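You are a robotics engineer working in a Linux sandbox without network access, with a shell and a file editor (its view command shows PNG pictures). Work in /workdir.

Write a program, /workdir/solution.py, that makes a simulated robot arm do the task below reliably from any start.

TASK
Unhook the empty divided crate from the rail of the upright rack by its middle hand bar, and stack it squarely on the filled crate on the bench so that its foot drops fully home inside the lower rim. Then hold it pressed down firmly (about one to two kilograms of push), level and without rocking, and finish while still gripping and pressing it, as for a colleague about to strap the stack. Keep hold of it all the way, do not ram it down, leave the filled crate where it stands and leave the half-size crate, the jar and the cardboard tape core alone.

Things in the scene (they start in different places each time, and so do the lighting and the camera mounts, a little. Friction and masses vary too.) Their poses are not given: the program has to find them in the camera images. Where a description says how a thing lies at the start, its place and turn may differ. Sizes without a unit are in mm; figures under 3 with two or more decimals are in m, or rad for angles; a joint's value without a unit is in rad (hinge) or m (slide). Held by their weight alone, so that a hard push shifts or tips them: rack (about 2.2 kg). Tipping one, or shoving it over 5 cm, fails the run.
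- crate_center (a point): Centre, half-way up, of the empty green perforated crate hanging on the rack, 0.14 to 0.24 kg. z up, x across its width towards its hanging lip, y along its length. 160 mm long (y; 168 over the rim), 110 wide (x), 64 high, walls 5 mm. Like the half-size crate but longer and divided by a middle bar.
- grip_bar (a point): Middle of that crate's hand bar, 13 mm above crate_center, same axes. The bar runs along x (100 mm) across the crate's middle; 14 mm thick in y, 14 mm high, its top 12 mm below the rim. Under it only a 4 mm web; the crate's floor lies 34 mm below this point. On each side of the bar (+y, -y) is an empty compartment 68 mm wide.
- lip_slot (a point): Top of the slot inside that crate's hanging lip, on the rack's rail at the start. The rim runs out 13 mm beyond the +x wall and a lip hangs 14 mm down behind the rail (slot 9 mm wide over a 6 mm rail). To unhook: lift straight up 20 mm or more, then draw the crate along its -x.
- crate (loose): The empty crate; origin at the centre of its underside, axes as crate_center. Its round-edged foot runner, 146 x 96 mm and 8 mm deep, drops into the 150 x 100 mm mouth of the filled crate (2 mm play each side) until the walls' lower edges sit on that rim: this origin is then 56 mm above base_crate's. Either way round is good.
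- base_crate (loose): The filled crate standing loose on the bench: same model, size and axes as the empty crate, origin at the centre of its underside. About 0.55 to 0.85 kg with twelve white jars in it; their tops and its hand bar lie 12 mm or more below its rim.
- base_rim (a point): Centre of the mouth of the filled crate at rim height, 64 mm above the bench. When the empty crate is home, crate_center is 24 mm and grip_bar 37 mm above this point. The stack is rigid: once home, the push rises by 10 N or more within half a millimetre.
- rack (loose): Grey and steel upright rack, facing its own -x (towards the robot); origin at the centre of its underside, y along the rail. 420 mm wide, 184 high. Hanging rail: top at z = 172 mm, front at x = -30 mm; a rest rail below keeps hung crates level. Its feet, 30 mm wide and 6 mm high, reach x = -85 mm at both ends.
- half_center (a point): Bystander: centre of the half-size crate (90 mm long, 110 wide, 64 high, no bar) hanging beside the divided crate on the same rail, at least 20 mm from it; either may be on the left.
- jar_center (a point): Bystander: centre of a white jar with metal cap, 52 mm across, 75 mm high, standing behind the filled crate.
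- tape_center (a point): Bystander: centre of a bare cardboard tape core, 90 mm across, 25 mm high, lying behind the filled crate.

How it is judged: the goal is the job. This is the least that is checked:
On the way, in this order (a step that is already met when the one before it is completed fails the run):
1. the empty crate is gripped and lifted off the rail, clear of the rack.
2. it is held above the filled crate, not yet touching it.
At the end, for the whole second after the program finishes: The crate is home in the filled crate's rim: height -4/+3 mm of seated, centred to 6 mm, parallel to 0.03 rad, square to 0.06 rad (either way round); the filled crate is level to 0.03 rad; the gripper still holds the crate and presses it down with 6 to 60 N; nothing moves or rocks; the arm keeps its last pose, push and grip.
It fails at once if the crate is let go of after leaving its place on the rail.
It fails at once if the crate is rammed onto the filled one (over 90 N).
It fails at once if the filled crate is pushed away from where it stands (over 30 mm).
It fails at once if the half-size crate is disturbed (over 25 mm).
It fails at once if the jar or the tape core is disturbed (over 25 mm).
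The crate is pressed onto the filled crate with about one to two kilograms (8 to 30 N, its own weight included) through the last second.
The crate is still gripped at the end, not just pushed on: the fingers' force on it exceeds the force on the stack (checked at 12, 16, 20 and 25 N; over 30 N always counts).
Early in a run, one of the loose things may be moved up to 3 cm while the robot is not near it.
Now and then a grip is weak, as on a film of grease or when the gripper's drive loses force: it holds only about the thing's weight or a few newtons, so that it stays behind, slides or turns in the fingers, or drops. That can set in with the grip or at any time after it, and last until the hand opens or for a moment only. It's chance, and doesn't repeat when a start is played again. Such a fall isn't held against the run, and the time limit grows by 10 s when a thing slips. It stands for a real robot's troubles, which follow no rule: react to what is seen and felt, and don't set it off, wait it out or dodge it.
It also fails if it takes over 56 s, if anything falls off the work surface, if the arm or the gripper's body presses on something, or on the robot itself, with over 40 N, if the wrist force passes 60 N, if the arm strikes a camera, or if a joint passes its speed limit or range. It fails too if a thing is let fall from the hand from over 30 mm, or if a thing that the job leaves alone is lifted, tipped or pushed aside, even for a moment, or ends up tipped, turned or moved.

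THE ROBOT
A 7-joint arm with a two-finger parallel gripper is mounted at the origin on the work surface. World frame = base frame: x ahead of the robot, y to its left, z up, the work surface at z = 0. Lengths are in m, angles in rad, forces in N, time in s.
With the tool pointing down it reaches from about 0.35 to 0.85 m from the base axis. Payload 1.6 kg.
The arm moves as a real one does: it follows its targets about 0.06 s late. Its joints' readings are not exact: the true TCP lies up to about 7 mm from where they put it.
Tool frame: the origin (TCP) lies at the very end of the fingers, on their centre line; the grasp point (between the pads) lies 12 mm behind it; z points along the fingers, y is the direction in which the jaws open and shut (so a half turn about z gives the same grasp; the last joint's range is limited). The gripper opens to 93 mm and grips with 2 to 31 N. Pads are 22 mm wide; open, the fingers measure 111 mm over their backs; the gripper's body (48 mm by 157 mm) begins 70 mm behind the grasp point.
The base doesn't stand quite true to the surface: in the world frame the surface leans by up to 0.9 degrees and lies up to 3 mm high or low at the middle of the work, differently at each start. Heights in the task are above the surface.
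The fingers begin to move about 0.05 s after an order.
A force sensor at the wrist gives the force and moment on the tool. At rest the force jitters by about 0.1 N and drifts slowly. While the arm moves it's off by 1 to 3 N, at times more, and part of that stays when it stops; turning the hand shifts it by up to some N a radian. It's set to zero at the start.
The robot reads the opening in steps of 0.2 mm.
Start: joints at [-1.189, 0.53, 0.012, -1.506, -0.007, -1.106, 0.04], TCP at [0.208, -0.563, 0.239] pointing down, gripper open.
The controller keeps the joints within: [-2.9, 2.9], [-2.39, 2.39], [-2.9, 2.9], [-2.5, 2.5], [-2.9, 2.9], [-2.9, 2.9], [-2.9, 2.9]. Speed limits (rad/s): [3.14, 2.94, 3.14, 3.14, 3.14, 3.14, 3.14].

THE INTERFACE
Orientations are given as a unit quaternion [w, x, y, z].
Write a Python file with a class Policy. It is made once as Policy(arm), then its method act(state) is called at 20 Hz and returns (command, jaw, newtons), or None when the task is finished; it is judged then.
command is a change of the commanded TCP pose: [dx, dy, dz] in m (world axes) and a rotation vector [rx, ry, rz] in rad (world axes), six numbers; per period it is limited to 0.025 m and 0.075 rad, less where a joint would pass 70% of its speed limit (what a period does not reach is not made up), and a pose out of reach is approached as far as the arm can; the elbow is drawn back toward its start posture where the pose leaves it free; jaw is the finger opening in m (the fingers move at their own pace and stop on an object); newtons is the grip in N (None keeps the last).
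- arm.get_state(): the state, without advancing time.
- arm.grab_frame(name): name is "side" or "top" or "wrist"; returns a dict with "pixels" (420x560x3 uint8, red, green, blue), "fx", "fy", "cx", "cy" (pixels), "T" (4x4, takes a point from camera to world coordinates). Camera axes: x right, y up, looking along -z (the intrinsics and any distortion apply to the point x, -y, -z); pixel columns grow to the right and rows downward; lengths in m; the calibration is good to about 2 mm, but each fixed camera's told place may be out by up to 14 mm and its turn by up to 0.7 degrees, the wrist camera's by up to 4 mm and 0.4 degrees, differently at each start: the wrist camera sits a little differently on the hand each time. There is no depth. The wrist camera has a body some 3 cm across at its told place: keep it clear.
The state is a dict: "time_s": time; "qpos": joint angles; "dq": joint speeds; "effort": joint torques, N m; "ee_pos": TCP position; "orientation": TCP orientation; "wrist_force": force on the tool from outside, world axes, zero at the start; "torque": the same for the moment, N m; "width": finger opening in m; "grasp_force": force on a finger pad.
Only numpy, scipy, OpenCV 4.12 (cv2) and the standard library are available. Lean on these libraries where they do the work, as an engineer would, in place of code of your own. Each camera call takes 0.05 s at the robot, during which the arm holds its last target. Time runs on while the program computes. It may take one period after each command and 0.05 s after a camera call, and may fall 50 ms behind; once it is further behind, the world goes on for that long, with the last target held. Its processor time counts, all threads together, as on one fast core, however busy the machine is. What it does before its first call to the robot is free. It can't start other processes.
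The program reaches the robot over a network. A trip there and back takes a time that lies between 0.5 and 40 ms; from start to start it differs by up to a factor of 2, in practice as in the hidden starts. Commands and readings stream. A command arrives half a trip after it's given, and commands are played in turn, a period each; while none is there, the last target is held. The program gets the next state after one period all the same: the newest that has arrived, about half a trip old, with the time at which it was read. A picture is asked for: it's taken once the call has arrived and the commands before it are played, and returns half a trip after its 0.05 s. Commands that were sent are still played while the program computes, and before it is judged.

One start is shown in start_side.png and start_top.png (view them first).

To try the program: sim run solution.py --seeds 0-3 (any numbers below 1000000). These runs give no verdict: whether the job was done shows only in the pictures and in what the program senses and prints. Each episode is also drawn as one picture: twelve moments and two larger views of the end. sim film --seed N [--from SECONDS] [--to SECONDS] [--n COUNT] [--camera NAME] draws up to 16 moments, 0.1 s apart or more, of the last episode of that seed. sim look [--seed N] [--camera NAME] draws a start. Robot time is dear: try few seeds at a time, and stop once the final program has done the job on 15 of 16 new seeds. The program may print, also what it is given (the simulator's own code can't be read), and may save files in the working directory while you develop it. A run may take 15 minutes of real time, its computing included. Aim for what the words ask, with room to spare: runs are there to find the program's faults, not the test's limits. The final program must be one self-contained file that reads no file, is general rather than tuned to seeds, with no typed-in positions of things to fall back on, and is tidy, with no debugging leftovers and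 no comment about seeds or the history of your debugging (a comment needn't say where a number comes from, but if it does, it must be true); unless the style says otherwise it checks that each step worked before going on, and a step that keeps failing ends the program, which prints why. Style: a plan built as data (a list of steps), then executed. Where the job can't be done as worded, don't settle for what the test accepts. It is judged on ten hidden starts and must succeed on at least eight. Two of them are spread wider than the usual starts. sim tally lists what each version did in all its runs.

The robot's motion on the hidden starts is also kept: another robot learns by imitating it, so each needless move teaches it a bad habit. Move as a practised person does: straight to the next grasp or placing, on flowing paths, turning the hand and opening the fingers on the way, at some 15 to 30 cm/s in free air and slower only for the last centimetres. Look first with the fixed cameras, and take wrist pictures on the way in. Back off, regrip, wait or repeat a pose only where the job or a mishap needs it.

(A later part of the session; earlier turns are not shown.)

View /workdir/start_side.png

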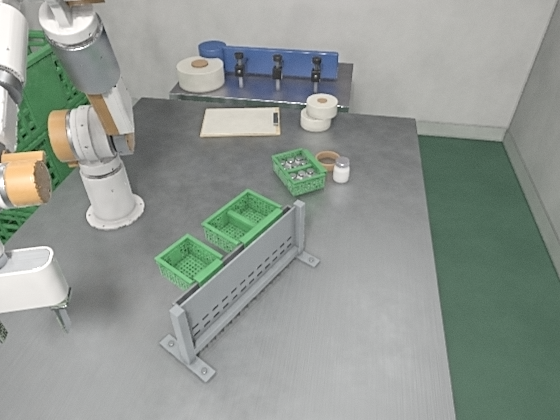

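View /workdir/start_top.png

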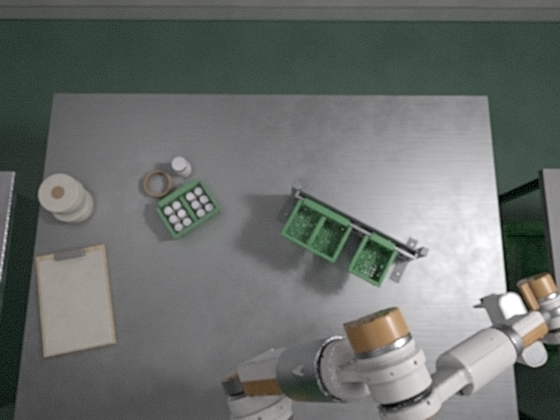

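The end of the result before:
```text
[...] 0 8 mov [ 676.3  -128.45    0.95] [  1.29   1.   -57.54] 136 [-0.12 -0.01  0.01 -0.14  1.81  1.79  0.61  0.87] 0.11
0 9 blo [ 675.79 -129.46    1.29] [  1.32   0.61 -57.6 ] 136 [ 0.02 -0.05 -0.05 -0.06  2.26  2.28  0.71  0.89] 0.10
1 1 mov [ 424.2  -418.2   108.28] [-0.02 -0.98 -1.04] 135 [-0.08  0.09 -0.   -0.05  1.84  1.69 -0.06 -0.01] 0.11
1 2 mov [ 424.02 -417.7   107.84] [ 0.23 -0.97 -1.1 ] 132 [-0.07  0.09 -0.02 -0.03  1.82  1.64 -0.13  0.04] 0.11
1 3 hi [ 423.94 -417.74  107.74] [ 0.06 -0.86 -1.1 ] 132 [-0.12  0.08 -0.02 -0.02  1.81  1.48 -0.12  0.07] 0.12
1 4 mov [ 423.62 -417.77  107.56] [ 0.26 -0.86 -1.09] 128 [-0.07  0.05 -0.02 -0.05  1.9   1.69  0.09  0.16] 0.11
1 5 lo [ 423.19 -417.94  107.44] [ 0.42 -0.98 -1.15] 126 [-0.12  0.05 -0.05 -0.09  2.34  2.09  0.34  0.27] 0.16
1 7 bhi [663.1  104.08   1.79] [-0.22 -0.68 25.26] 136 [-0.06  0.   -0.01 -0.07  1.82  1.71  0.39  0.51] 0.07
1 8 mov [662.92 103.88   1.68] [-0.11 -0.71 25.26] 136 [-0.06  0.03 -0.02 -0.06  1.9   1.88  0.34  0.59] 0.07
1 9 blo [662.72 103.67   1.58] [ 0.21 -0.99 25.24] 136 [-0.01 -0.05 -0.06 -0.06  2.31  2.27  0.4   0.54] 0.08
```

```bash
cd /workdir; cat > solution.py <<'E'
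"""Unhook the empty divided crate, stack it on the filled one and hold it pressed down."""
from collections import namedtuple

import cv2
import numpy as np
from scipy.ndimage import gaussian_filter1d
from scipy.spatial.transform import Rotation

cv2.setNumThreads(1)

DT = 0.05
UP = np.array([0.0, 0.0, 1.0])

# Crate model in its own frame (origin at the centre of the underside), as (low, high) boxes.
RIM_Z = 0.064
SEAT_Z = 0.056
BAR_Z = 0.045
BAR_THICKNESS = 0.014
FOOT_DEPTH = 0.008
HANGING_Z = 0.112
CRATE_BOXES = np.array([
    [[-0.059, -0.084, 0.058], [0.055, 0.084, RIM_Z]],    # rim
    [[0.050, -0.070, 0.046], [0.068, 0.070, RIM_Z]],     # hanging lip
    [[-0.055, -0.080, FOOT_DEPTH], [0.055, 0.080, 0.060]],  # walls
])

GRIP_N = 31.0
JAW_OPEN = 0.050
TIP_BELOW_BAR = 0.015
PRESS_N = 16.0
FREE_SPEED = 0.28
TURN_SPEED = 1.1
ACCEL = 0.7


class StepFailed(Exception):
    pass


# ---------------------------------------------------------------- geometry

def pose(position=(0, 0, 0), rotvec=(0, 0, 0)):
    T = np.eye(4)
    T[:3, :3] = Rotation.from_rotvec(rotvec).as_matrix()
    T[:3, 3] = position
    return T


def rotvec_between(A, B):
    """World rotation vector that turns pose A's axes into pose B's."""
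    return Rotation.from_matrix(B[:3, :3] @ A[:3, :3].T).as_rotvec()


def offset_between(A, B):
    return np.r_[B[:3, 3] - A[:3, 3], rotvec_between(A, B)]


def displaced(T, offset):
    """T shifted and turned about its own origin by a world-axes 6-vector."""
    out = pose(T[:3, 3] + offset[:3], offset[3:])
    out[:3, :3] = out[:3, :3] @ T[:3, :3]
    return out


def apply(T, points):
    return points @ T[:3, :3].T + T[:3, 3]


def yaw_of(T):
    return np.arctan2(T[1, 0], T[0, 0])


def wrap(angle):
    return (angle + np.pi) % (2 * np.pi) - np.pi


def unit(v):
    return v / np.maximum(np.linalg.norm(v, axis=-1, keepdims=True), 1e-12)


inv = np.linalg.inv
norm = np.linalg.norm
HALF_TURN = pose(rotvec=np.pi * UP)
HAND_ON_CRATE = pose((BAR_Z - TIP_BELOW_BAR) * UP, (np.pi, 0, 0))


# ---------------------------------------------------------------- vision

def crate_edges(spacing=0.004):
    """Points on the level edges of rim and lip, with direction and the two faces that meet there."""
    rows = []
    axes = np.eye(3)
    for box in CRATE_BOXES[:2]:
        for along, across in ((0, 1), (1, 0)):
            for side in (0, 1):
                for level in (0, 1):
                    for s in np.arange(box[0, along] + 0.003, box[1, along] - 0.002, spacing):
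                        point = s * axes[along] + box[side, across] * axes[across] + box[level, 2] * UP
                        rows.append((point, axes[along], (2 * side - 1) * axes[across], (2 * level - 1) * UP))
    return np.array(rows).transpose(1, 0, 2)


EDGES = crate_edges()


def rays_hit(eye, points, boxes):
    """Whether the ray from the eye through each point meets any of the boxes."""
    slopes = 1.0 / (points - eye + 1e-12).T
    hit = np.zeros(len(points), bool)
    for low, high in boxes:
        a, b = (low - eye)[:, None] * slopes, (high - eye)[:, None] * slopes
        hit |= np.maximum(np.minimum(a, b).max(0), 0) < np.maximum(a, b).min(0)
    return hit


def hand_boxes(width):
    """Gripper body and fingers in the tool frame, with a margin for the camera's mounting error."""
    inner, outer = width / 2 - 0.005, width / 2 + 0.016
    return np.array([[[-0.028, -0.085, -0.200], [0.028, 0.085, -0.072]],
                     [[-0.015, inner, -0.080], [0.015, outer, 0.003]],
                     [[-0.015, -outer, -0.080], [0.015, -inner, 0.003]]])


class View:
    """One picture, reduced to how green each pixel is. Blockers are (pose, boxes) that hide things."""
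    CELL = 0.004
    HALF = 28

    def __init__(self, frame):
        self.frame = frame
        self.T = np.array(frame["T"])
        self.eye = self.T[:3, 3]
        self.green = np.maximum(cv2.transform(frame["pixels"].astype(np.float32),
                                              np.float32([[-0.5, 1.0, -0.5]])), 0)
        self.blockers = []

    def project(self, points):
        c = (points - self.eye) @ self.T[:3, :3]
        depth = np.maximum(-c[..., 2], 1e-3)
        f = self.frame
        return np.stack([f["cx"] + f["fx"] * c[..., 0] / depth, f["cy"] - f["fy"] * c[..., 1] / depth], -1)

    def sample(self, pixels):
        return cv2.remap(self.green, pixels.astype(np.float32), None, cv2.INTER_LINEAR,
                         borderMode=cv2.BORDER_REPLICATE)

    def sees(self, points):
        uv = self.project(points)
        seen = ((uv > 1) & (uv < np.array(self.green.shape[::-1]) - 2)).all(-1)
        for T, boxes in self.blockers:
            local = inv(T)
            seen &= ~rays_hit(apply(local, self.eye), apply(local, points), boxes)
        return seen

    @classmethod
    def template(cls, yaw, filled):
        """Greenness of an upright crate seen from above."""
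        s = np.arange(-2 * cls.HALF, 2 * cls.HALF + 1) * cls.CELL / 2
        x = np.cos(yaw) * s[:, None] + np.sin(yaw) * s
        y = np.abs(np.cos(yaw) * s - np.sin(yaw) * s[:, None])
        image = np.float32((x > -0.059) & (((x < 0.056) & (y < 0.084)) | ((x < 0.069) & (y < 0.070))))
        image[(np.abs(x) < 0.049) & (y < 0.074) & (y > 0.008)] = 0.1 if filled else 0.6
        return cv2.GaussianBlur(image, (0, 0), 2)[::2, ::2].copy()

    def search(self, centre, reach, yaws, filled):
        """Best template match for an upright crate within reach (x, y) of centre: pose and score."""
        nx, ny = (int(r / self.CELL) + self.HALF for r in reach)
        cells = np.stack(np.mgrid[-nx:nx + 1, -ny:ny + 1, 0:1], -1)[:, :, 0]
        grid = centre + RIM_Z * UP + cells * self.CELL
        image = self.sample(self.project(grid))
        seen = self.sees(grid.reshape(-1, 3)).reshape(image.shape)
        if self.blockers and seen.any():
            image[~seen] = 0.3 * np.percentile(image[seen], 98)
        best = (-1.0, centre, 0.0)
        for yaw in yaws:
            scores = cv2.matchTemplate(image, self.template(yaw, filled), cv2.TM_CCOEFF_NORMED)
            _, score, _, (j, i) = cv2.minMaxLoc(scores)
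            if score > best[0]:
                best = (score, grid[i + self.HALF, j + self.HALF] - RIM_Z * UP, yaw)
        return pose(best[1], best[2] * UP), best[0]

    def outline(self, T):
        """Visible silhouette points of a crate at T and their outward directions, in the crate's frame."""
        points, along, face_a, face_b = EDGES
        eye = apply(inv(T), self.eye)
        ray = points - eye
        grazing = (ray * face_a).sum(1) * (ray * face_b).sum(1) < 0
        out = unit(np.cross(ray, along))
        out *= np.sign((out * (face_a + face_b)).sum(1))[:, None]
        points, out = points[grazing], out[grazing]
        keep = ~rays_hit(eye, points + 0.0007 * out, CRATE_BOXES) & ~rays_hit(eye, points + 0.004 * out, CRATE_BOXES)
        keep &= self.sees(apply(T, points + 0.003 * out)) & self.sees(apply(T, points - 0.003 * out))
        return points[keep], out[keep], along[grazing][keep]

    def find_edges(self, T, points, out, along, span):
        """For each outline point, the green-to-background step within span: pixel, normal, found."""
        uv = self.project(apply(T, points))
        tangent = unit(self.project(apply(T, points + 0.001 * along)) - uv)
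        normal = tangent[:, ::-1] * (1, -1)
        per_mm = ((self.project(apply(T, points + 0.001 * out)) - uv) * normal).sum(1)
        normal *= np.sign(per_mm)[:, None]
        reach = int(np.clip(1000 * span * np.median(np.abs(per_mm)), 3, 40))
        steps = np.arange(-reach - 5, reach + 6)
        profile = self.sample(uv[:, None] + steps[:, None] * normal[:, None])
        fall = -gaussian_filter1d(profile, 1.0, order=1)
        inside, outside = profile[:, 2:-8], np.maximum(profile[:, 8:-2], profile[:, 10:])
        middle = fall[:, 5:-5]
        strength = middle * ((middle >= fall[:, 4:-6]) & (middle > fall[:, 6:-4])
                             & (inside > 10) & (outside < 0.5 * inside))
        rows, k = np.arange(len(uv)), strength.argmax(1) + 5
        a, b, c = fall[rows, k - 1], fall[rows, k], fall[rows, k + 1]
        shift = steps[k] + 0.5 * (a - c) / np.minimum(a - 2 * b + c, -1e-6)
        return uv + shift[:, None] * normal, normal, strength.max(1) > 1.5

    def fit(self, guess, spans=(0.009, 0.005, 0.003), tilt_sd=0.015):
        """Refine a crate's pose on its silhouette. Returns a Fit, or None if the outline isn't there."""
        T = guess
        prior = 1.0 / np.array([0.02, 0.02, 0.02, tilt_sd, tilt_sd, 0.1]) ** 2
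        for span in spans:
            points, out, along = self.outline(T)
            if len(points) < 20:
                return None
            edge, normal, found = self.find_edges(T, points, out, along, span)
            for scale in (500 * span, 250 * span, 125 * span):
                world = apply(T, points)
                uv = self.project(world)
                miss = ((edge - uv) * normal).sum(1)
                slope = ((self.project(world + 1e-4 * np.eye(3)[:, None]) - uv) * normal).sum(2).T / 1e-4
                J = np.hstack([slope, np.cross(world - T[:3, 3], slope)])
                weight = found / (1 + (miss / scale) ** 2) / scale ** 2
                information = J.T @ (weight[:, None] * J) + np.diag(prior)
                T = displaced(T, np.linalg.solve(information, J.T @ (weight * miss)
                                                 - prior * offset_between(guess, T)))
        good = found & (np.abs(miss) < 1.0)
        if good.sum() < 20:
            return None
        return Fit(T, good.mean(), np.sqrt(np.diag(inv(information))))


Fit = namedtuple("Fit", "pose share sd")


# ---------------------------------------------------------------- paths

def rounded_path(corners, radii):
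    """Points 1 mm apart along a polyline whose inner corners are rounded."""
    pieces = [corners[0][None]]
    u = np.linspace(0, 1, 40)[:, None]
    for corner, after, radius in zip(corners[1:-1], corners[2:], radii):
        before = pieces[-1][-1]
        a = corner + unit(before - corner) * min(radius, norm(before - corner))
        b = corner + unit(after - corner) * min(radius, 0.6 * norm(after - corner))
        pieces.append((1 - u) ** 2 * a + 2 * u * (1 - u) * corner + u ** 2 * b)
    points = np.vstack(pieces + [corners[-1][None]])
    s = np.r_[0, np.cumsum(norm(np.diff(points, axis=0), axis=1))]
    even = np.linspace(0, s[-1], max(int(s[-1] / 0.001), 8))
    return np.stack([np.interp(even, s, axis) for axis in points.T], 1), even


def schedule(start, goal, via=(), turn=(0.0, 0.0), end_speed=0.0):
    """One (pose, distance left) per period from start to goal.

    via holds (point, corner radius); the hand turns between turn[0] after the start and turn[1] before the end.
    """
    points, s = rounded_path([start[:3, 3], *(p for p, _ in via), goal[:3, 3]], [r for _, r in via])
    ds = max(s[1], 1e-6)
    rotvec = rotvec_between(start, goal)
    u = np.clip((s - turn[0]) / max(s[-1] - sum(turn), 0.2 * s[-1], 1e-6), 0, 1)
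    turned = u * u * (3 - 2 * u)
    bend = gaussian_filter1d(norm(np.gradient(np.gradient(points, axis=0), axis=0), axis=1), 3) / ds ** 2
    speed = np.minimum(np.sqrt(1.3 * ACCEL / (bend + 1e-6)), FREE_SPEED)
    speed = np.minimum(speed, TURN_SPEED * ds / (norm(rotvec) * np.gradient(turned) + 1e-9))
    speed[0], speed[-1] = 0.0, end_speed
    gain = 2 * ACCEL * s
    squared = np.minimum.accumulate(speed ** 2 - gain) + gain
    speed = np.sqrt(np.maximum(np.minimum.accumulate((squared + gain)[::-1])[::-1] - gain, 0))
    t = np.r_[0, np.cumsum(2 * ds / np.maximum(speed[1:] + speed[:-1], 1e-4))]
    for now in np.linspace(0, t[-1], int(np.ceil(t[-1] / DT)) + 1)[1:]:
        position = np.array([np.interp(now, t, axis) for axis in points.T])
        yield (displaced(start, np.r_[position - start[:3, 3], np.interp(now, t, turned) * rotvec]),
               s[-1] - np.interp(now, t, s))


# ---------------------------------------------------------------- the job

class Policy:
    def __init__(self, arm):
        self.arm = arm
        self.jaw = JAW_OPEN
        self.in_hand = None
        self.program = self.run()

    def act(self, state):
        self.state = state
        return next(self.program, None)

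    def run(self):
        self.target = self.tool()
        try:
            for step in (self.survey, self.reach, self.grip, self.carry, self.seat, self.press):
                self.note(step.__name__)
                yield from step()
        except StepFailed as e:
            print("failed", e)

    def note(self, *a):
        pass

    def tool(self):
        return pose(self.state["ee_pos"],
                    Rotation.from_quat(self.state["orientation"], scalar_first=True).as_rotvec())

    def command(self, T):
        step = offset_between(self.target, T)
        step[:3] *= min(1.0, 0.024 / max(norm(step[:3]), 1e-9))
        step[3:] *= min(1.0, 0.072 / max(norm(step[3:]), 1e-9))
        self.target = displaced(self.target, step)
        return step, self.jaw, GRIP_N

    def follow(self, goal, looks=(), look=None, **path):
        looks = list(looks)
        wanted, eased, correction = np.zeros((3, 6))
        for T, left in schedule(self.target, goal, **path):
            eased += 0.4 * (wanted - eased)
            correction += 0.4 * (eased - correction)
            yield self.command(displaced(T, correction))
            if looks and left <= looks[0]:
                looks.pop(0)
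                wanted = offset_between(goal, look())
        yield self.command(displaced(goal, wanted))

    def wrist_view(self):
        view = View(self.arm.grab_frame("wrist"))
        view.hand = view.T @ self.tool_in_camera
        view.blockers.append((view.hand, hand_boxes(self.state["width"])))
        return view

    def relocate(self, view, last, filled):
        yaws = yaw_of(last) + np.radians(np.arange(-15, 16, 5))
        guess, score = view.search(last[:3, 3], (0.06, 0.06), yaws, filled)
        fit = view.fit(guess)
        self.note("relocate", score, guess, fit)
        return fit

    def survey(self):
        self.tool_in_camera = inv(self.arm.grab_frame("wrist")["T"]) @ self.tool()
        top = View(self.arm.grab_frame("top"))
        bench, reach = np.array([0.55, 0.0, 0.0]), (0.32, 0.62)
        self.crate, s1 = top.search(bench + HANGING_Z * UP, reach, np.radians(np.arange(-78, 79, 6)), False)
        self.base, s2 = top.search(bench, reach, np.radians(np.arange(0, 360, 6)), True)
        self.note("survey", s1, self.crate, s2, self.base)
        yield self.command(self.target)

    def reach(self):
        def look():
            fit = self.relocate(self.wrist_view(), self.crate, False)
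            if fit:
                self.crate = fit.pose
            return self.crate @ HAND_ON_CRATE
        goal = self.crate @ HAND_ON_CRATE
        yield from self.follow(goal, (0.19, 0.085), look, via=[(goal[:3, 3] + 0.13 * UP, 0.07)], turn=(0, 0.15))

    def grip(self):
        self.jaw = 0.0
        for _ in range(30):
            yield self.command(self.target)
            if self.state["grasp_force"] > 0.8 * GRIP_N:
                break
        else:
            raise StepFailed("no grip")
        view = self.wrist_view()
        fit = view.fit(self.crate)
        self.note("in_hand", fit and Fit(inv(view.hand) @ fit.pose, *fit[1:]))
        self.in_hand = inv(view.hand) @ fit.pose

    def hand_over_base(self, height):
        return self.base @ self.way_round @ pose(height * UP) @ inv(self.in_hand)

    def carry(self):
        start = self.target[:3, 3]
        lift, back = self.crate[:3, 2], -self.crate[:3, 0]
        clear = start[2] + 0.095
        drawn = start + 0.095 * lift + 0.06 * back
        options = []
        for self.way_round in (np.eye(4), HALF_TURN):
            goal = self.hand_over_base(SEAT_Z + 0.012)
            above = np.r_[goal[:2, 3], clear]
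            entry = above - 0.12 * goal[:3, 0]
            turn = wrap(yaw_of(goal) - yaw_of(self.target))
            twist = yaw_of(self.target) + turn - np.arctan2(above[1], above[0])
            cost = norm(entry - drawn) + 0.1 * abs(turn) + (abs(twist) > 2.5)
            options.append((cost, self.way_round, goal, above, entry))
        _, self.way_round, goal, above, entry = min(options, key=lambda o: o[0])
        drop = clear - goal[2, 3]

        def look():
            view = self.wrist_view()
            fit = view.fit(view.hand @ self.in_hand)
            self.note("in_hand", fit and Fit(inv(view.hand) @ fit.pose, *fit[1:]))
            if fit:
                self.in_hand = inv(view.hand) @ fit.pose
            view.blockers.append((view.hand @ self.in_hand, CRATE_BOXES))
            fit = self.relocate(view, self.base, True)
            if fit:
                self.base = fit.pose
            return self.hand_over_base(SEAT_Z + 0.012)
        yield from self.follow(goal, (drop + 0.11, drop + 0.06), look, turn=(0.10, drop + 0.09), end_speed=0.01,
                               via=[(start + 0.05 * lift, 0.022), (drawn, 0.05), (entry, 0.08), (above, 0.035)])

    def seat(self):
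        self.tare = None
        forces = []
        for k in range(80):
            yield self.command(displaced(self.target, np.r_[-0.0004 * self.base[:3, 2], 0, 0, 0]))
            forces.append(self.state["wrist_force"])
            if k == 5:
                self.tare = np.mean(forces[-4:], 0)
            if k > 5 and forces[-1][2] - self.tare[2] > 4:
                return

    def press(self):
        for k in range(40):
            push = self.state["wrist_force"][2] - self.tare[2]
            yield self.command(displaced(self.target, np.r_[0, 0, (k > 6) * (k < 25) * 6e-6 * (push - PRESS_N), 0, 0, 0]))
            if k % 10 == 9:
                self.note("rel", offset_between(self.hand_over_base(SEAT_Z), self.tool()))
        self.wrist_view()
E
cat > devtail.py <<'E'

import pickle as _pk, os as _os, time as _time
np.set_printoptions(precision=2,suppress=True,linewidth=200)
def _fmt(a):
    if isinstance(a,Fit): return 'Fit(%s share %.2f sd %s)'%(_fmt(a.pose),a.share,(a.sd*1000).round(1))
    if isinstance(a,np.ndarray) and a.shape==(4,4): return '%s%s'%((a[:3,3]*1000).round(1),np.degrees(Rotation.from_matrix(a[:3,:3]).as_euler('xyz')).round(2))
    if isinstance(a,np.ndarray) and a.shape==(6,): return str((a*1000).round(1))
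    if isinstance(a,(float,np.floating)): return '%.3f'%a
    return str(a)
class _Arm:
    def __init__(s,arm,o): s.a=arm;s.o=o
    def get_state(s): return s.a.get_state()
    def grab_frame(s,n):
        f=s.a.grab_frame(n);s.o.frames.append((n,s.o.state,f));return f
_P=Policy
class Policy(_P):
    def __init__(s,arm):
        s.frames=[];s.log=[];s.notes=[];_P.__init__(s,_Arm(arm,s))
    def note(s,*a):
        s.notes.append((s.state['time_s'],tuple(tuple(x) if isinstance(x,Fit) else x for x in a)));print('%.2f'%s.state['time_s'],*map(_fmt,a))
    def act(s,st):
        t=_time.process_time();c=_P.act(s,st);s.log.append((st,s.target.copy(),s.jaw,_time.process_time()-t))
        if c is None:
            fn='/workdir/logs/%d.pkl'%(_time.time()*1000);print(fn);_pk.dump((s.log,s.frames,s.notes),open(fn,'wb'))
        return c
E
mkdir -p logs; cat solution.py devtail.py > dev.py; sim run dev.py --seeds 3-3
```

```text
seed 3: ran (11.52 s)
  peaks (forces smoothed over 0.04 s; joint_speed as a share of its limit): {'wrist_N': 9.57, 'joint_speed': 0.28}
  printed:
    0.00 survey
    0.00 survey 0.961 [ 418. -428.  112.][0. 0. 0.] 0.936 [658.  84.   0.][ 0.  0. 24.]
    0.19 reach
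    1.44 relocate 0.838 [ 422. -420.  112.][0. 0. 0.] Fit([ 425.  -419.5  109.3][-0.28 -1.62 -1.13] share 0.96 sd [0.1 0.1 0.1 1.8 2.4 0.8])
    1.98 relocate 0.790 [ 421.  -419.5  109.3][ 0.    0.   -1.13] Fit([ 423.2 -417.9  107.7][-0.14 -1.53 -1.16] share 1.00 sd [ 0.2  0.4  0.3 11.   3.5  0.8])
    2.61 grip
    2.86 in_hand Fit([-1.9 -0.6 30.9][179.88  -0.07   0.05] share 0.94 sd [0.2 0.1 0.2 8.3 3.6 0.8])
    2.86 carry
    5.44 in_hand Fit([-0.8 -0.6 30.8][179.59  -0.03   0.1 ] share 0.75 sd [0.2 0.1 0.2 6.9 3.5 1.4])
    5.44 relocate 0.631 [662. 104.   0.][ 0.  0. 24.] Fit([663.5 103.7   2.1][-0.12 -0.8  25.23] share 1.00 sd [ 0.5  0.7  0.8 13.8  8.   1.1])
    5.67 in_hand Fit([-1.9 -0.5 30.7][179.5   -0.06  -0.12] share 0.78 sd [0.1 0.1 0.2 7.1 3.2 0.9])
    5.67 relocate 0.749 [663.5 103.7   2.1][ 0.    0.   25.23] Fit([663.4 104.7   1.5][ 0.3  -0.93 25.29] share 0.96 sd [0.3 0.4 0.3 7.1 7.  1.8])
    6.79 seat
    8.14 press
    8.64 rel [ 0.4  0.1  1.7  0.2 -1.5  0.1]
    9.14 rel [ 0.4  0.2  1.4  0.1 -1.5  0.2]
    9.64 rel [ 0.4  0.2  1.4  0.1 -1.7  0.1]
    10.14 rel [ 0.6  0.2  1.3  0.2 -2.1  0.2]
    /workdir/logs/1799214193454.pkl
seed 3 drawn, picture: /workdir/pics/film_15_3.png
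1 run
```

View /workdir/pics/film_15_3.png

```bash
cd /workdir; cat > show.py <<'E'
import pickle,sys,glob,numpy as np,cv2
np.set_printoptions(precision=2,suppress=True,linewidth=200,floatmode='fixed',sign=' ')
f=sys.argv[1]; f=sorted(glob.glob('logs/*.pkl'))[int(f)] if len(f)<5 else glob.glob('logs/*%s.pkl'%f)[0]
log,fr,notes=pickle.load(open(f,'rb'))
a,b=float(sys.argv[2]),float(sys.argv[3]);k=int(sys.argv[4]) if len(sys.argv)>4 else 1
for st,T,j,c in log[::k]:
    if a<=st['time_s']<=b: print('%.2f'%st['time_s'],'z%.2f'%(st['ee_pos'][2]*1000),(st['ee_pos']-T[:3,3])*1000,'F',st['wrist_force'],'M',st['torque'],'w%.1f g%.1f'%(st['width']*1000,st['grasp_force']),'cpu%.0f'%(c*1000))
ims=[x[2]['pixels'][...,::-1].copy() for x in fr[2:]]
for im,x in zip(ims,fr[2:]): cv2.putText(im,'%.2f'%x[1]['time_s'],(5,410),0,.7,(0,0,255),2)
ims+=[ims[0]*0]*(-len(ims)%3)
cv2.imwrite('pics/t.png',np.vstack([np.hstack(ims[i:i+3]) for i in range(0,len(ims),3)]))
E
python3 show.py -1 2.4 3.6;python3 show.py -1 6.4 11 
```

View /workdir/pics/t.png

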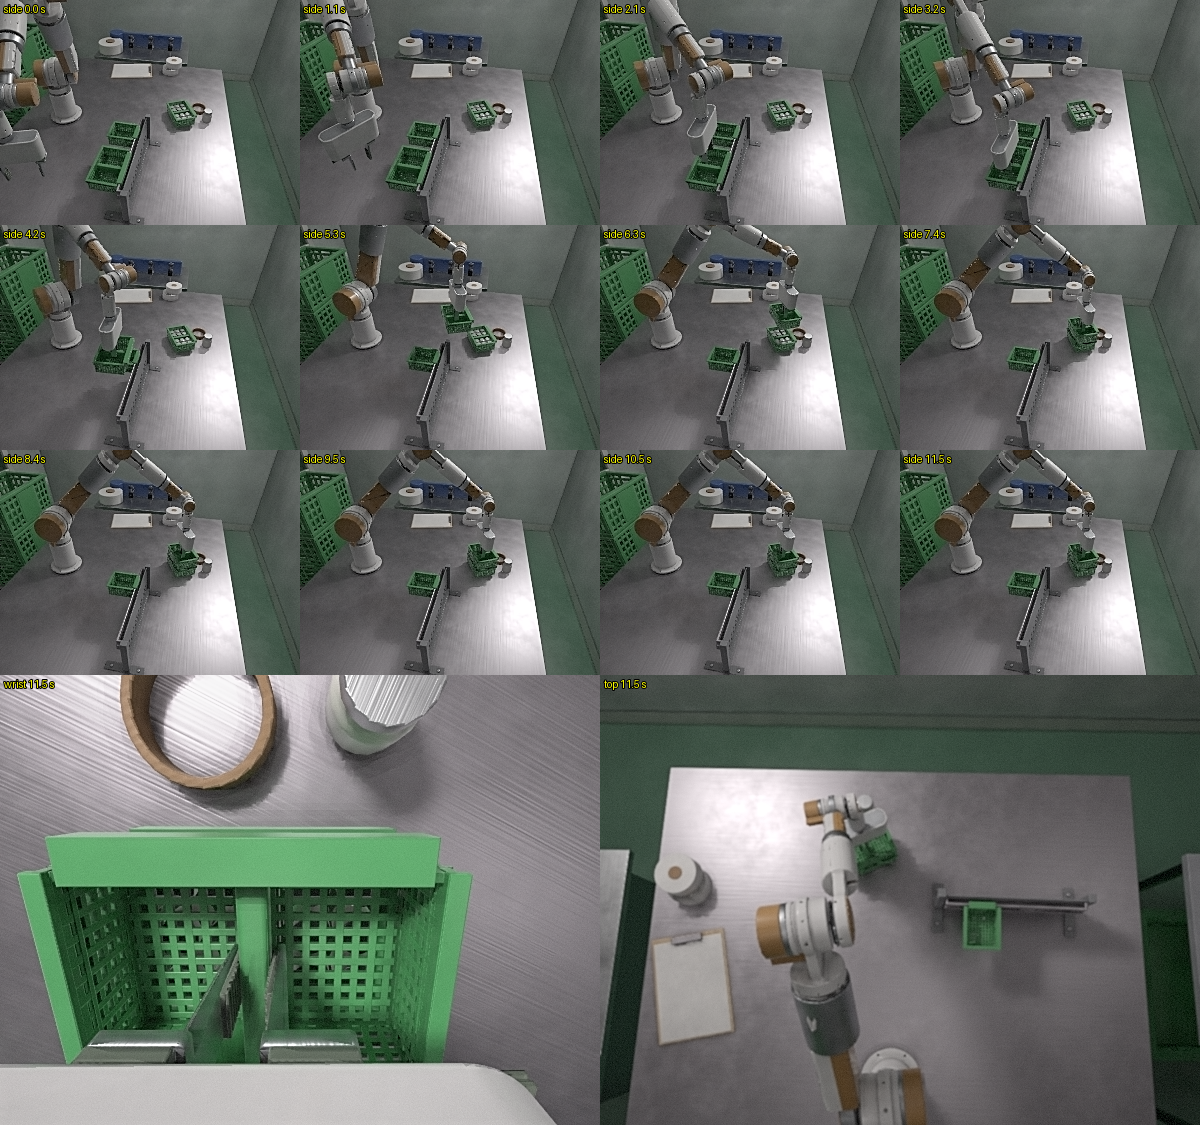

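```text
2.41 z155.24 [-0.73  0.06 13.94] F [-0.55 -0.39  0.36] M [ 0.01  0.03  0.00] w49.9 g0.0 cpu0
2.46 z147.63 [-0.80  0.04  8.93] F [-0.67 -0.14 -0.13] M [ 0.01  0.02 -0.00] w49.9 g0.0 cpu0
2.51 z142.34 [-0.68 -0.12  4.60] F [-0.43 -0.28 -0.78] M [ 0.00  0.02 -0.01] w49.9 g0.0 cpu0
2.56 z139.10 [-0.46 -0.19  1.41] F [-0.35  0.07 -0.45] M [ 0.00  0.02  0.00] w49.9 g0.0 cpu0
2.61 z137.69 [-0.32 -0.23  0.00] F [-0.17  0.12 -0.72] M [ 0.01  0.01  0.00] w49.9 g0.0 cpu0
2.66 z137.58 [-0.32 -0.14 -0.11] F [-0.09 -0.08 -0.08] M [ 0.00  0.01  0.01] w49.9 g0.0 cpu0
2.71 z137.84 [-0.43  0.08  0.15] F [-0.36  0.05 -0.19] M [ 0.01  0.03 -0.00] w47.9 g0.0 cpu0
2.76 z138.25 [-0.35  0.08  0.56] F [-0.35  0.12  0.02] M [ 0.01  0.02 -0.00] w37.8 g0.0 cpu0
2.81 z138.58 [-0.18 -0.05  0.89] F [-0.07  0.02 -0.23] M [ 0.01  0.02 -0.01] w24.5 g0.0 cpu0
2.86 z138.85 [-0.04 -0.21  0.24] F [-0.21 -0.01 -2.04] M [ 0.06 -0.02 -0.06] w13.7 g31.0 cpu16
2.99 z138.86 [ 0.02 -0.23 -2.28] F [-1.35  1.06  3.78] M [ 0.24  0.21 -0.05] w13.7 g31.0 cpu0
3.04 z138.92 [ 0.13 -0.19 -6.49] F [-0.97 -0.74 -1.66] M [-0.02  0.16 -0.09] w13.7 g31.0 cpu0
3.09 z139.44 [  0.28   0.22 -11.97] F [ 0.34 -0.07 -2.66] M [-0.02 -0.15 -0.07] w13.7 g31.0 cpu0
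3.14 z141.58 [  0.43   0.64 -17.55] F [ 1.55 -0.03 -3.28] M [-0.02 -0.32 -0.07] w13.7 g31.0 cpu0
3.19 z146.04 [  0.68   0.86 -22.50] F [ 1.69  0.05 -3.66] M [-0.01 -0.34 -0.07] w13.7 g31.0 cpu0
3.24 z152.95 [  2.46   0.83 -25.51] F [ 2.18 -0.63 -3.24] M [ 0.00 -0.31 -0.07] w13.7 g31.0 cpu0
3.29 z161.91 [  5.45   0.67 -25.17] F [-0.38 -0.10 -2.77] M [ 0.03  0.03 -0.00] w13.7 g31.0 cpu0
3.34 z172.19 [ 10.63   0.40 -22.49] F [-0.15 -0.80 -2.48] M [ 0.01 -0.01  0.00] w13.7 g31.0 cpu0
3.39 z182.56 [ 17.44   0.09 -18.95] F [ 0.06 -0.86 -1.63] M [-0.00 -0.06 -0.00] w13.7 g31.0 cpu1
3.44 z191.78 [ 23.12  -0.76 -16.57] F [-0.24  0.29 -1.29] M [ 0.02 -0.05  0.00] w13.7 g31.0 cpu0
3.49 z199.72 [ 24.47  -3.21 -14.71] F [ 0.73 -0.39 -1.13] M [-0.01 -0.07 -0.00] w13.7 g31.0 cpu0
3.54 z206.53 [ 21.01  -6.61 -12.94] F [-0.25  0.68 -1.70] M [-0.02 -0.01  0.00] w13.7 g31.0 cpu2
3.59 z212.83 [ 14.65 -10.25 -10.65] F [-0.92 -0.32 -1.33] M [-0.03  0.07  0.00] w13.7 g31.0 cpu1
6.44 z153.63 [-1.16 -0.93 29.45] F [-0.14 -0.21 -2.58] M [-0.02  0.01  0.01] w13.7 g31.0 cpu0
6.49 z140.21 [-1.71 -1.01 24.24] F [-0.32 -0.27 -2.32] M [-0.00  0.01  0.00] w13.7 g31.0 cpu0
6.54 z128.32 [-2.16 -1.08 18.85] F [-0.70 -0.03 -2.96] M [-0.01  0.01  0.00] w13.7 g31.0 cpu1
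6.59 z118.47 [-2.38 -1.17 13.77] F [-0.06  0.15 -1.74] M [-0.01  0.01  0.01] w13.7 g31.0 cpu0
6.64 z110.75 [-2.35 -1.28  9.10] F [-0.26  0.44 -2.33] M [-0.01  0.02 -0.00] w13.7 g31.0 cpu0
6.69 z105.18 [-2.06 -1.15  4.91] F [-0.42  0.56 -2.84] M [-0.01  0.01  0.00] w13.7 g31.0 cpu0
6.74 z101.60 [-1.61 -0.92  1.34] F [-0.01  0.14 -2.43] M [-0.00  0.01  0.00] w13.7 g31.0 cpu0
6.79 z99.82 [-1.21 -0.71 -0.04] F [ 0.04  0.11 -2.40] M [-0.00 -0.00  0.00] w13.7 g31.0 cpu0
6.84 z99.39 [-1.26 -0.58 -0.08] F [-0.40 -0.10 -2.28] M [-0.01  0.02  0.01] w13.7 g31.0 cpu0
6.89 z99.68 [-1.17 -0.44  0.61] F [-0.30 -0.27 -2.11] M [-0.00  0.03  0.00] w13.7 g31.0 cpu0
6.94 z100.02 [-0.69 -0.29  1.35] F [-0.45  0.01 -1.96] M [-0.00 -0.00 -0.01] w13.7 g31.0 cpu0
6.99 z100.31 [-0.26 -0.19  2.04] F [-0.01 -0.21 -1.95] M [-0.01  0.01 -0.01] w13.7 g31.0 cpu0
7.04 z100.36 [ 0.03 -0.16  2.50] F [-0.34 -0.35 -1.75] M [-0.01  0.01 -0.00] w13.7 g31.0 cpu0
7.09 z100.06 [ 0.15 -0.14  2.60] F [-0.01 -0.24 -1.61] M [-0.01  0.01 -0.00] w13.7 g31.0 cpu0
7.14 z99.45 [ 0.13 -0.13  2.39] F [-0.31  0.02 -2.11] M [-0.01  0.01 -0.00] w13.7 g31.0 cpu0
7.19 z98.67 [ 0.03 -0.11  2.01] F [-0.48 -0.16 -1.91] M [-0.01  0.01 -0.00] w13.7 g31.0 cpu0
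7.24 z97.89 [-0.08 -0.11  1.63] F [ 0.03 -0.06 -1.98] M [-0.01  0.01  0.00] w13.7 g31.0 cpu0
7.29 z97.20 [-0.14 -0.10  1.33] F [-0.58 -0.33 -2.07] M [-0.02  0.02  0.00] w13.7 g31.0 cpu0
7.34 z96.61 [-0.16 -0.09  1.15] F [-0.28 -0.20 -1.68] M [-0.00  0.02 -0.00] w13.7 g31.0 cpu0
7.39 z96.13 [-0.20 -0.11  1.06] F [-0.69 -0.25 -1.39] M [-0.05  0.07 -0.03] w13.7 g31.0 cpu1
7.44 z95.72 [-0.30 -0.22  1.05] F [-1.18 -0.31 -1.09] M [-0.10  0.14 -0.05] w13.7 g31.0 cpu0
7.49 z95.31 [-0.40 -0.34  1.05] F [-1.40 -0.70 -0.93] M [-0.13  0.20 -0.07] w13.7 g31.0 cpu0
7.54 z94.91 [-0.48 -0.42  1.04] F [-1.55 -0.74 -0.84] M [-0.15  0.26 -0.07] w13.7 g31.0 cpu0
7.59 z94.47 [-0.54 -0.47  1.01] F [-1.96 -1.02 -1.03] M [-0.18  0.30 -0.07] w13.7 g31.0 cpu0
7.64 z94.03 [-0.57 -0.50  0.96] F [-2.21 -1.08 -1.06] M [-0.20  0.35 -0.04] w13.7 g31.0 cpu0
7.69 z93.58 [-0.60 -0.50  0.92] F [-2.37 -1.15 -1.17] M [-0.22  0.39 -0.01] w13.7 g31.0 cpu0
7.74 z93.13 [-0.59 -0.47  0.87] F [-2.10 -1.25 -1.17] M [-0.21  0.39  0.01] w13.7 g31.0 cpu0
7.79 z92.71 [-0.51 -0.38  0.85] F [-2.15 -1.13 -1.44] M [-0.20  0.38  0.03] w13.7 g31.0 cpu0
7.84 z92.30 [-0.43 -0.28  0.84] F [-2.16 -1.10 -1.27] M [-0.20  0.38  0.01] w13.7 g31.0 cpu0
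7.89 z91.93 [-0.37 -0.20  0.86] F [-2.23 -0.90 -1.25] M [-0.20  0.39  0.01] w13.7 g31.0 cpu0
7.94 z91.55 [-0.32 -0.16  0.89] F [-2.35 -1.08 -1.09] M [-0.20  0.38  0.00] w13.7 g31.0 cpu0
7.99 z91.20 [-0.29 -0.11  0.94] F [-2.51 -0.74 -0.21] M [-0.18  0.40 -0.00] w13.7 g31.0 cpu0
8.04 z90.95 [-0.17 -0.05  1.08] F [-2.88 -0.50  1.00] M [-0.20  0.39 -0.01] w13.7 g31.0 cpu0
8.09 z90.77 [ 0.03  0.04  1.30] F [-2.93 -0.54  1.77] M [-0.22  0.37 -0.02] w13.7 g31.0 cpu0
8.14 z90.58 [ 0.22  0.09  1.11] F [-3.26 -0.36  2.66] M [-0.22  0.36 -0.03] w13.7 g31.0 cpu0
8.19 z90.36 [ 0.36  0.13  0.89] F [-3.51 -0.61  3.48] M [-0.23  0.32 -0.03] w13.7 g31.0 cpu0
8.24 z90.20 [ 0.43  0.16  0.73] F [-3.66 -0.19  4.16] M [-0.24  0.30 -0.04] w13.7 g31.0 cpu0
8.29 z90.18 [ 0.46  0.16  0.71] F [-3.62 -0.12  4.31] M [-0.23  0.30 -0.04] w13.7 g31.0 cpu0
8.34 z90.19 [ 0.46  0.16  0.73] F [-3.40 -0.16  4.02] M [-0.23  0.26 -0.03] w13.7 g31.0 cpu0
8.39 z90.16 [ 0.45  0.14  0.70] F [-3.40 -0.24  4.48] M [-0.22  0.24 -0.04] w13.7 g31.0 cpu0
8.44 z90.12 [ 0.43  0.14  0.65] F [-3.27  0.26  4.66] M [-0.20  0.22 -0.03] w13.7 g31.0 cpu0
8.49 z90.08 [ 0.42  0.15  0.67] F [-3.57  0.11  4.79] M [-0.20  0.22 -0.03] w13.7 g31.0 cpu1
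8.54 z90.03 [ 0.41  0.15  0.67] F [-3.74 -0.01  5.40] M [-0.20  0.23 -0.03] w13.7 g31.0 cpu0
8.59 z90.00 [ 0.41  0.16  0.70] F [-3.76  0.11  5.35] M [-0.19  0.25 -0.04] w13.7 g31.0 cpu0
8.64 z89.98 [ 0.41  0.16  0.73] F [-4.19  0.16  5.78] M [-0.21  0.27 -0.03] w13.7 g31.0 cpu0
8.69 z89.96 [ 0.40  0.16  0.75] F [-4.00  0.32  5.88] M [-0.20  0.27 -0.03] w13.7 g31.0 cpu0
8.74 z89.94 [ 0.41  0.16  0.79] F [-4.00  0.30  6.04] M [-0.20  0.28 -0.03] w13.7 g31.0 cpu0
8.79 z89.92 [ 0.41  0.16  0.81] F [-4.04  0.34  6.28] M [-0.20  0.29 -0.03] w13.7 g31.0 cpu0
8.84 z89.89 [ 0.40  0.17  0.83] F [-4.47  0.21  6.28] M [-0.21  0.30 -0.04] w13.7 g31.0 cpu0
8.89 z89.87 [ 0.41  0.18  0.86] F [-4.27  0.34  6.43] M [-0.21  0.30 -0.03] w13.7 g31.0 cpu0
8.94 z89.85 [ 0.41  0.18  0.88] F [-4.43  0.32  6.77] M [-0.21  0.31 -0.03] w13.7 g31.0 cpu0
8.99 z89.84 [ 0.41  0.18  0.91] F [-4.48  0.42  6.85] M [-0.21  0.32 -0.04] w13.7 g31.0 cpu0
9.04 z89.81 [ 0.41  0.17  0.93] F [-4.69  0.31  7.16] M [-0.21  0.33 -0.03] w13.7 g31.0 cpu0
9.09 z89.76 [ 0.40  0.19  0.93] F [-4.08  0.16  6.16] M [-0.18  0.26 -0.04] w13.7 g31.0 cpu0
9.14 z89.71 [ 0.40  0.19  0.92] F [-4.40  0.10  6.59] M [-0.18  0.29 -0.03] w13.7 g31.0 cpu0
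9.19 z89.68 [ 0.41  0.19  0.94] F [-4.55  0.11  7.15] M [-0.17  0.31 -0.03] w13.7 g31.0 cpu0
9.24 z89.66 [ 0.42  0.19  0.96] F [-4.73  0.19  7.15] M [-0.19  0.33 -0.03] w13.7 g31.0 cpu0
9.29 z89.66 [ 0.42  0.20  0.99] F [-4.75  0.22  7.36] M [-0.18  0.34 -0.03] w13.7 g31.0 cpu0
9.34 z89.64 [ 0.42  0.20  1.02] F [-4.84  0.23  7.31] M [-0.18  0.34 -0.04] w13.7 g31.0 cpu0
9.39 z89.63 [ 0.43  0.20  1.01] F [-4.91  0.28  7.65] M [-0.18  0.36 -0.04] w13.7 g31.0 cpu0
9.44 z89.63 [ 0.43  0.20  1.00] F [-4.95  0.26  7.96] M [-0.17  0.39 -0.03] w13.7 g31.0 cpu0
9.49 z89.63 [ 0.44  0.20  1.01] F [-5.10  0.23  7.88] M [-0.18  0.40 -0.04] w13.7 g31.0 cpu0
9.54 z89.63 [ 0.44  0.20  1.00] F [-5.16  0.29  7.74] M [-0.18  0.40 -0.04] w13.7 g31.0 cpu0
9.59 z89.63 [ 0.44  0.20  1.01] F [-5.24  0.13  8.12] M [-0.18  0.40 -0.03] w13.7 g31.0 cpu0
9.64 z89.63 [ 0.44  0.19  1.00] F [-5.27  0.43  8.01] M [-0.18  0.41 -0.04] w13.7 g31.0 cpu0
9.69 z89.63 [ 0.46  0.20  1.01] F [-5.16  0.34  7.96] M [-0.18  0.43 -0.04] w13.7 g31.0 cpu0
9.74 z89.63 [ 0.46  0.20  1.01] F [-5.26  0.23  7.93] M [-0.18  0.43 -0.04] w13.7 g31.0 cpu1
9.79 z89.62 [ 0.52  0.16  1.00] F [-4.26  0.44  7.05] M [-0.17  0.26 -0.03] w13.7 g31.0 cpu0
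9.84 z89.62 [ 0.55  0.17  0.99] F [-4.68  0.18  7.70] M [-0.20  0.34 -0.03] w13.7 g31.0 cpu0
9.89 z89.61 [ 0.57  0.17  0.99] F [-4.99  0.16  8.05] M [-0.19  0.37 -0.03] w13.7 g31.0 cpu0
9.94 z89.61 [ 0.56  0.18  0.99] F [-4.69  0.25  7.92] M [-0.19  0.36 -0.03] w13.7 g31.0 cpu0
9.99 z89.61 [ 0.57  0.18  0.99] F [-4.89  0.18  7.47] M [-0.19  0.36 -0.04] w13.7 g31.0 cpu0
10.04 z89.60 [ 0.56  0.17  0.98] F [-4.88  0.26  7.73] M [-0.19  0.38 -0.03] w13.7 g31.0 cpu0
10.09 z89.61 [ 0.57  0.16  0.98] F [-4.97  0.20  8.00] M [-0.19  0.39 -0.03] w13.7 g31.0 cpu0
10.14 z89.61 [ 0.57  0.17  0.98] F [-5.13  0.22  7.99] M [-0.20  0.40 -0.03] w13.7 g31.0 cpu7
```

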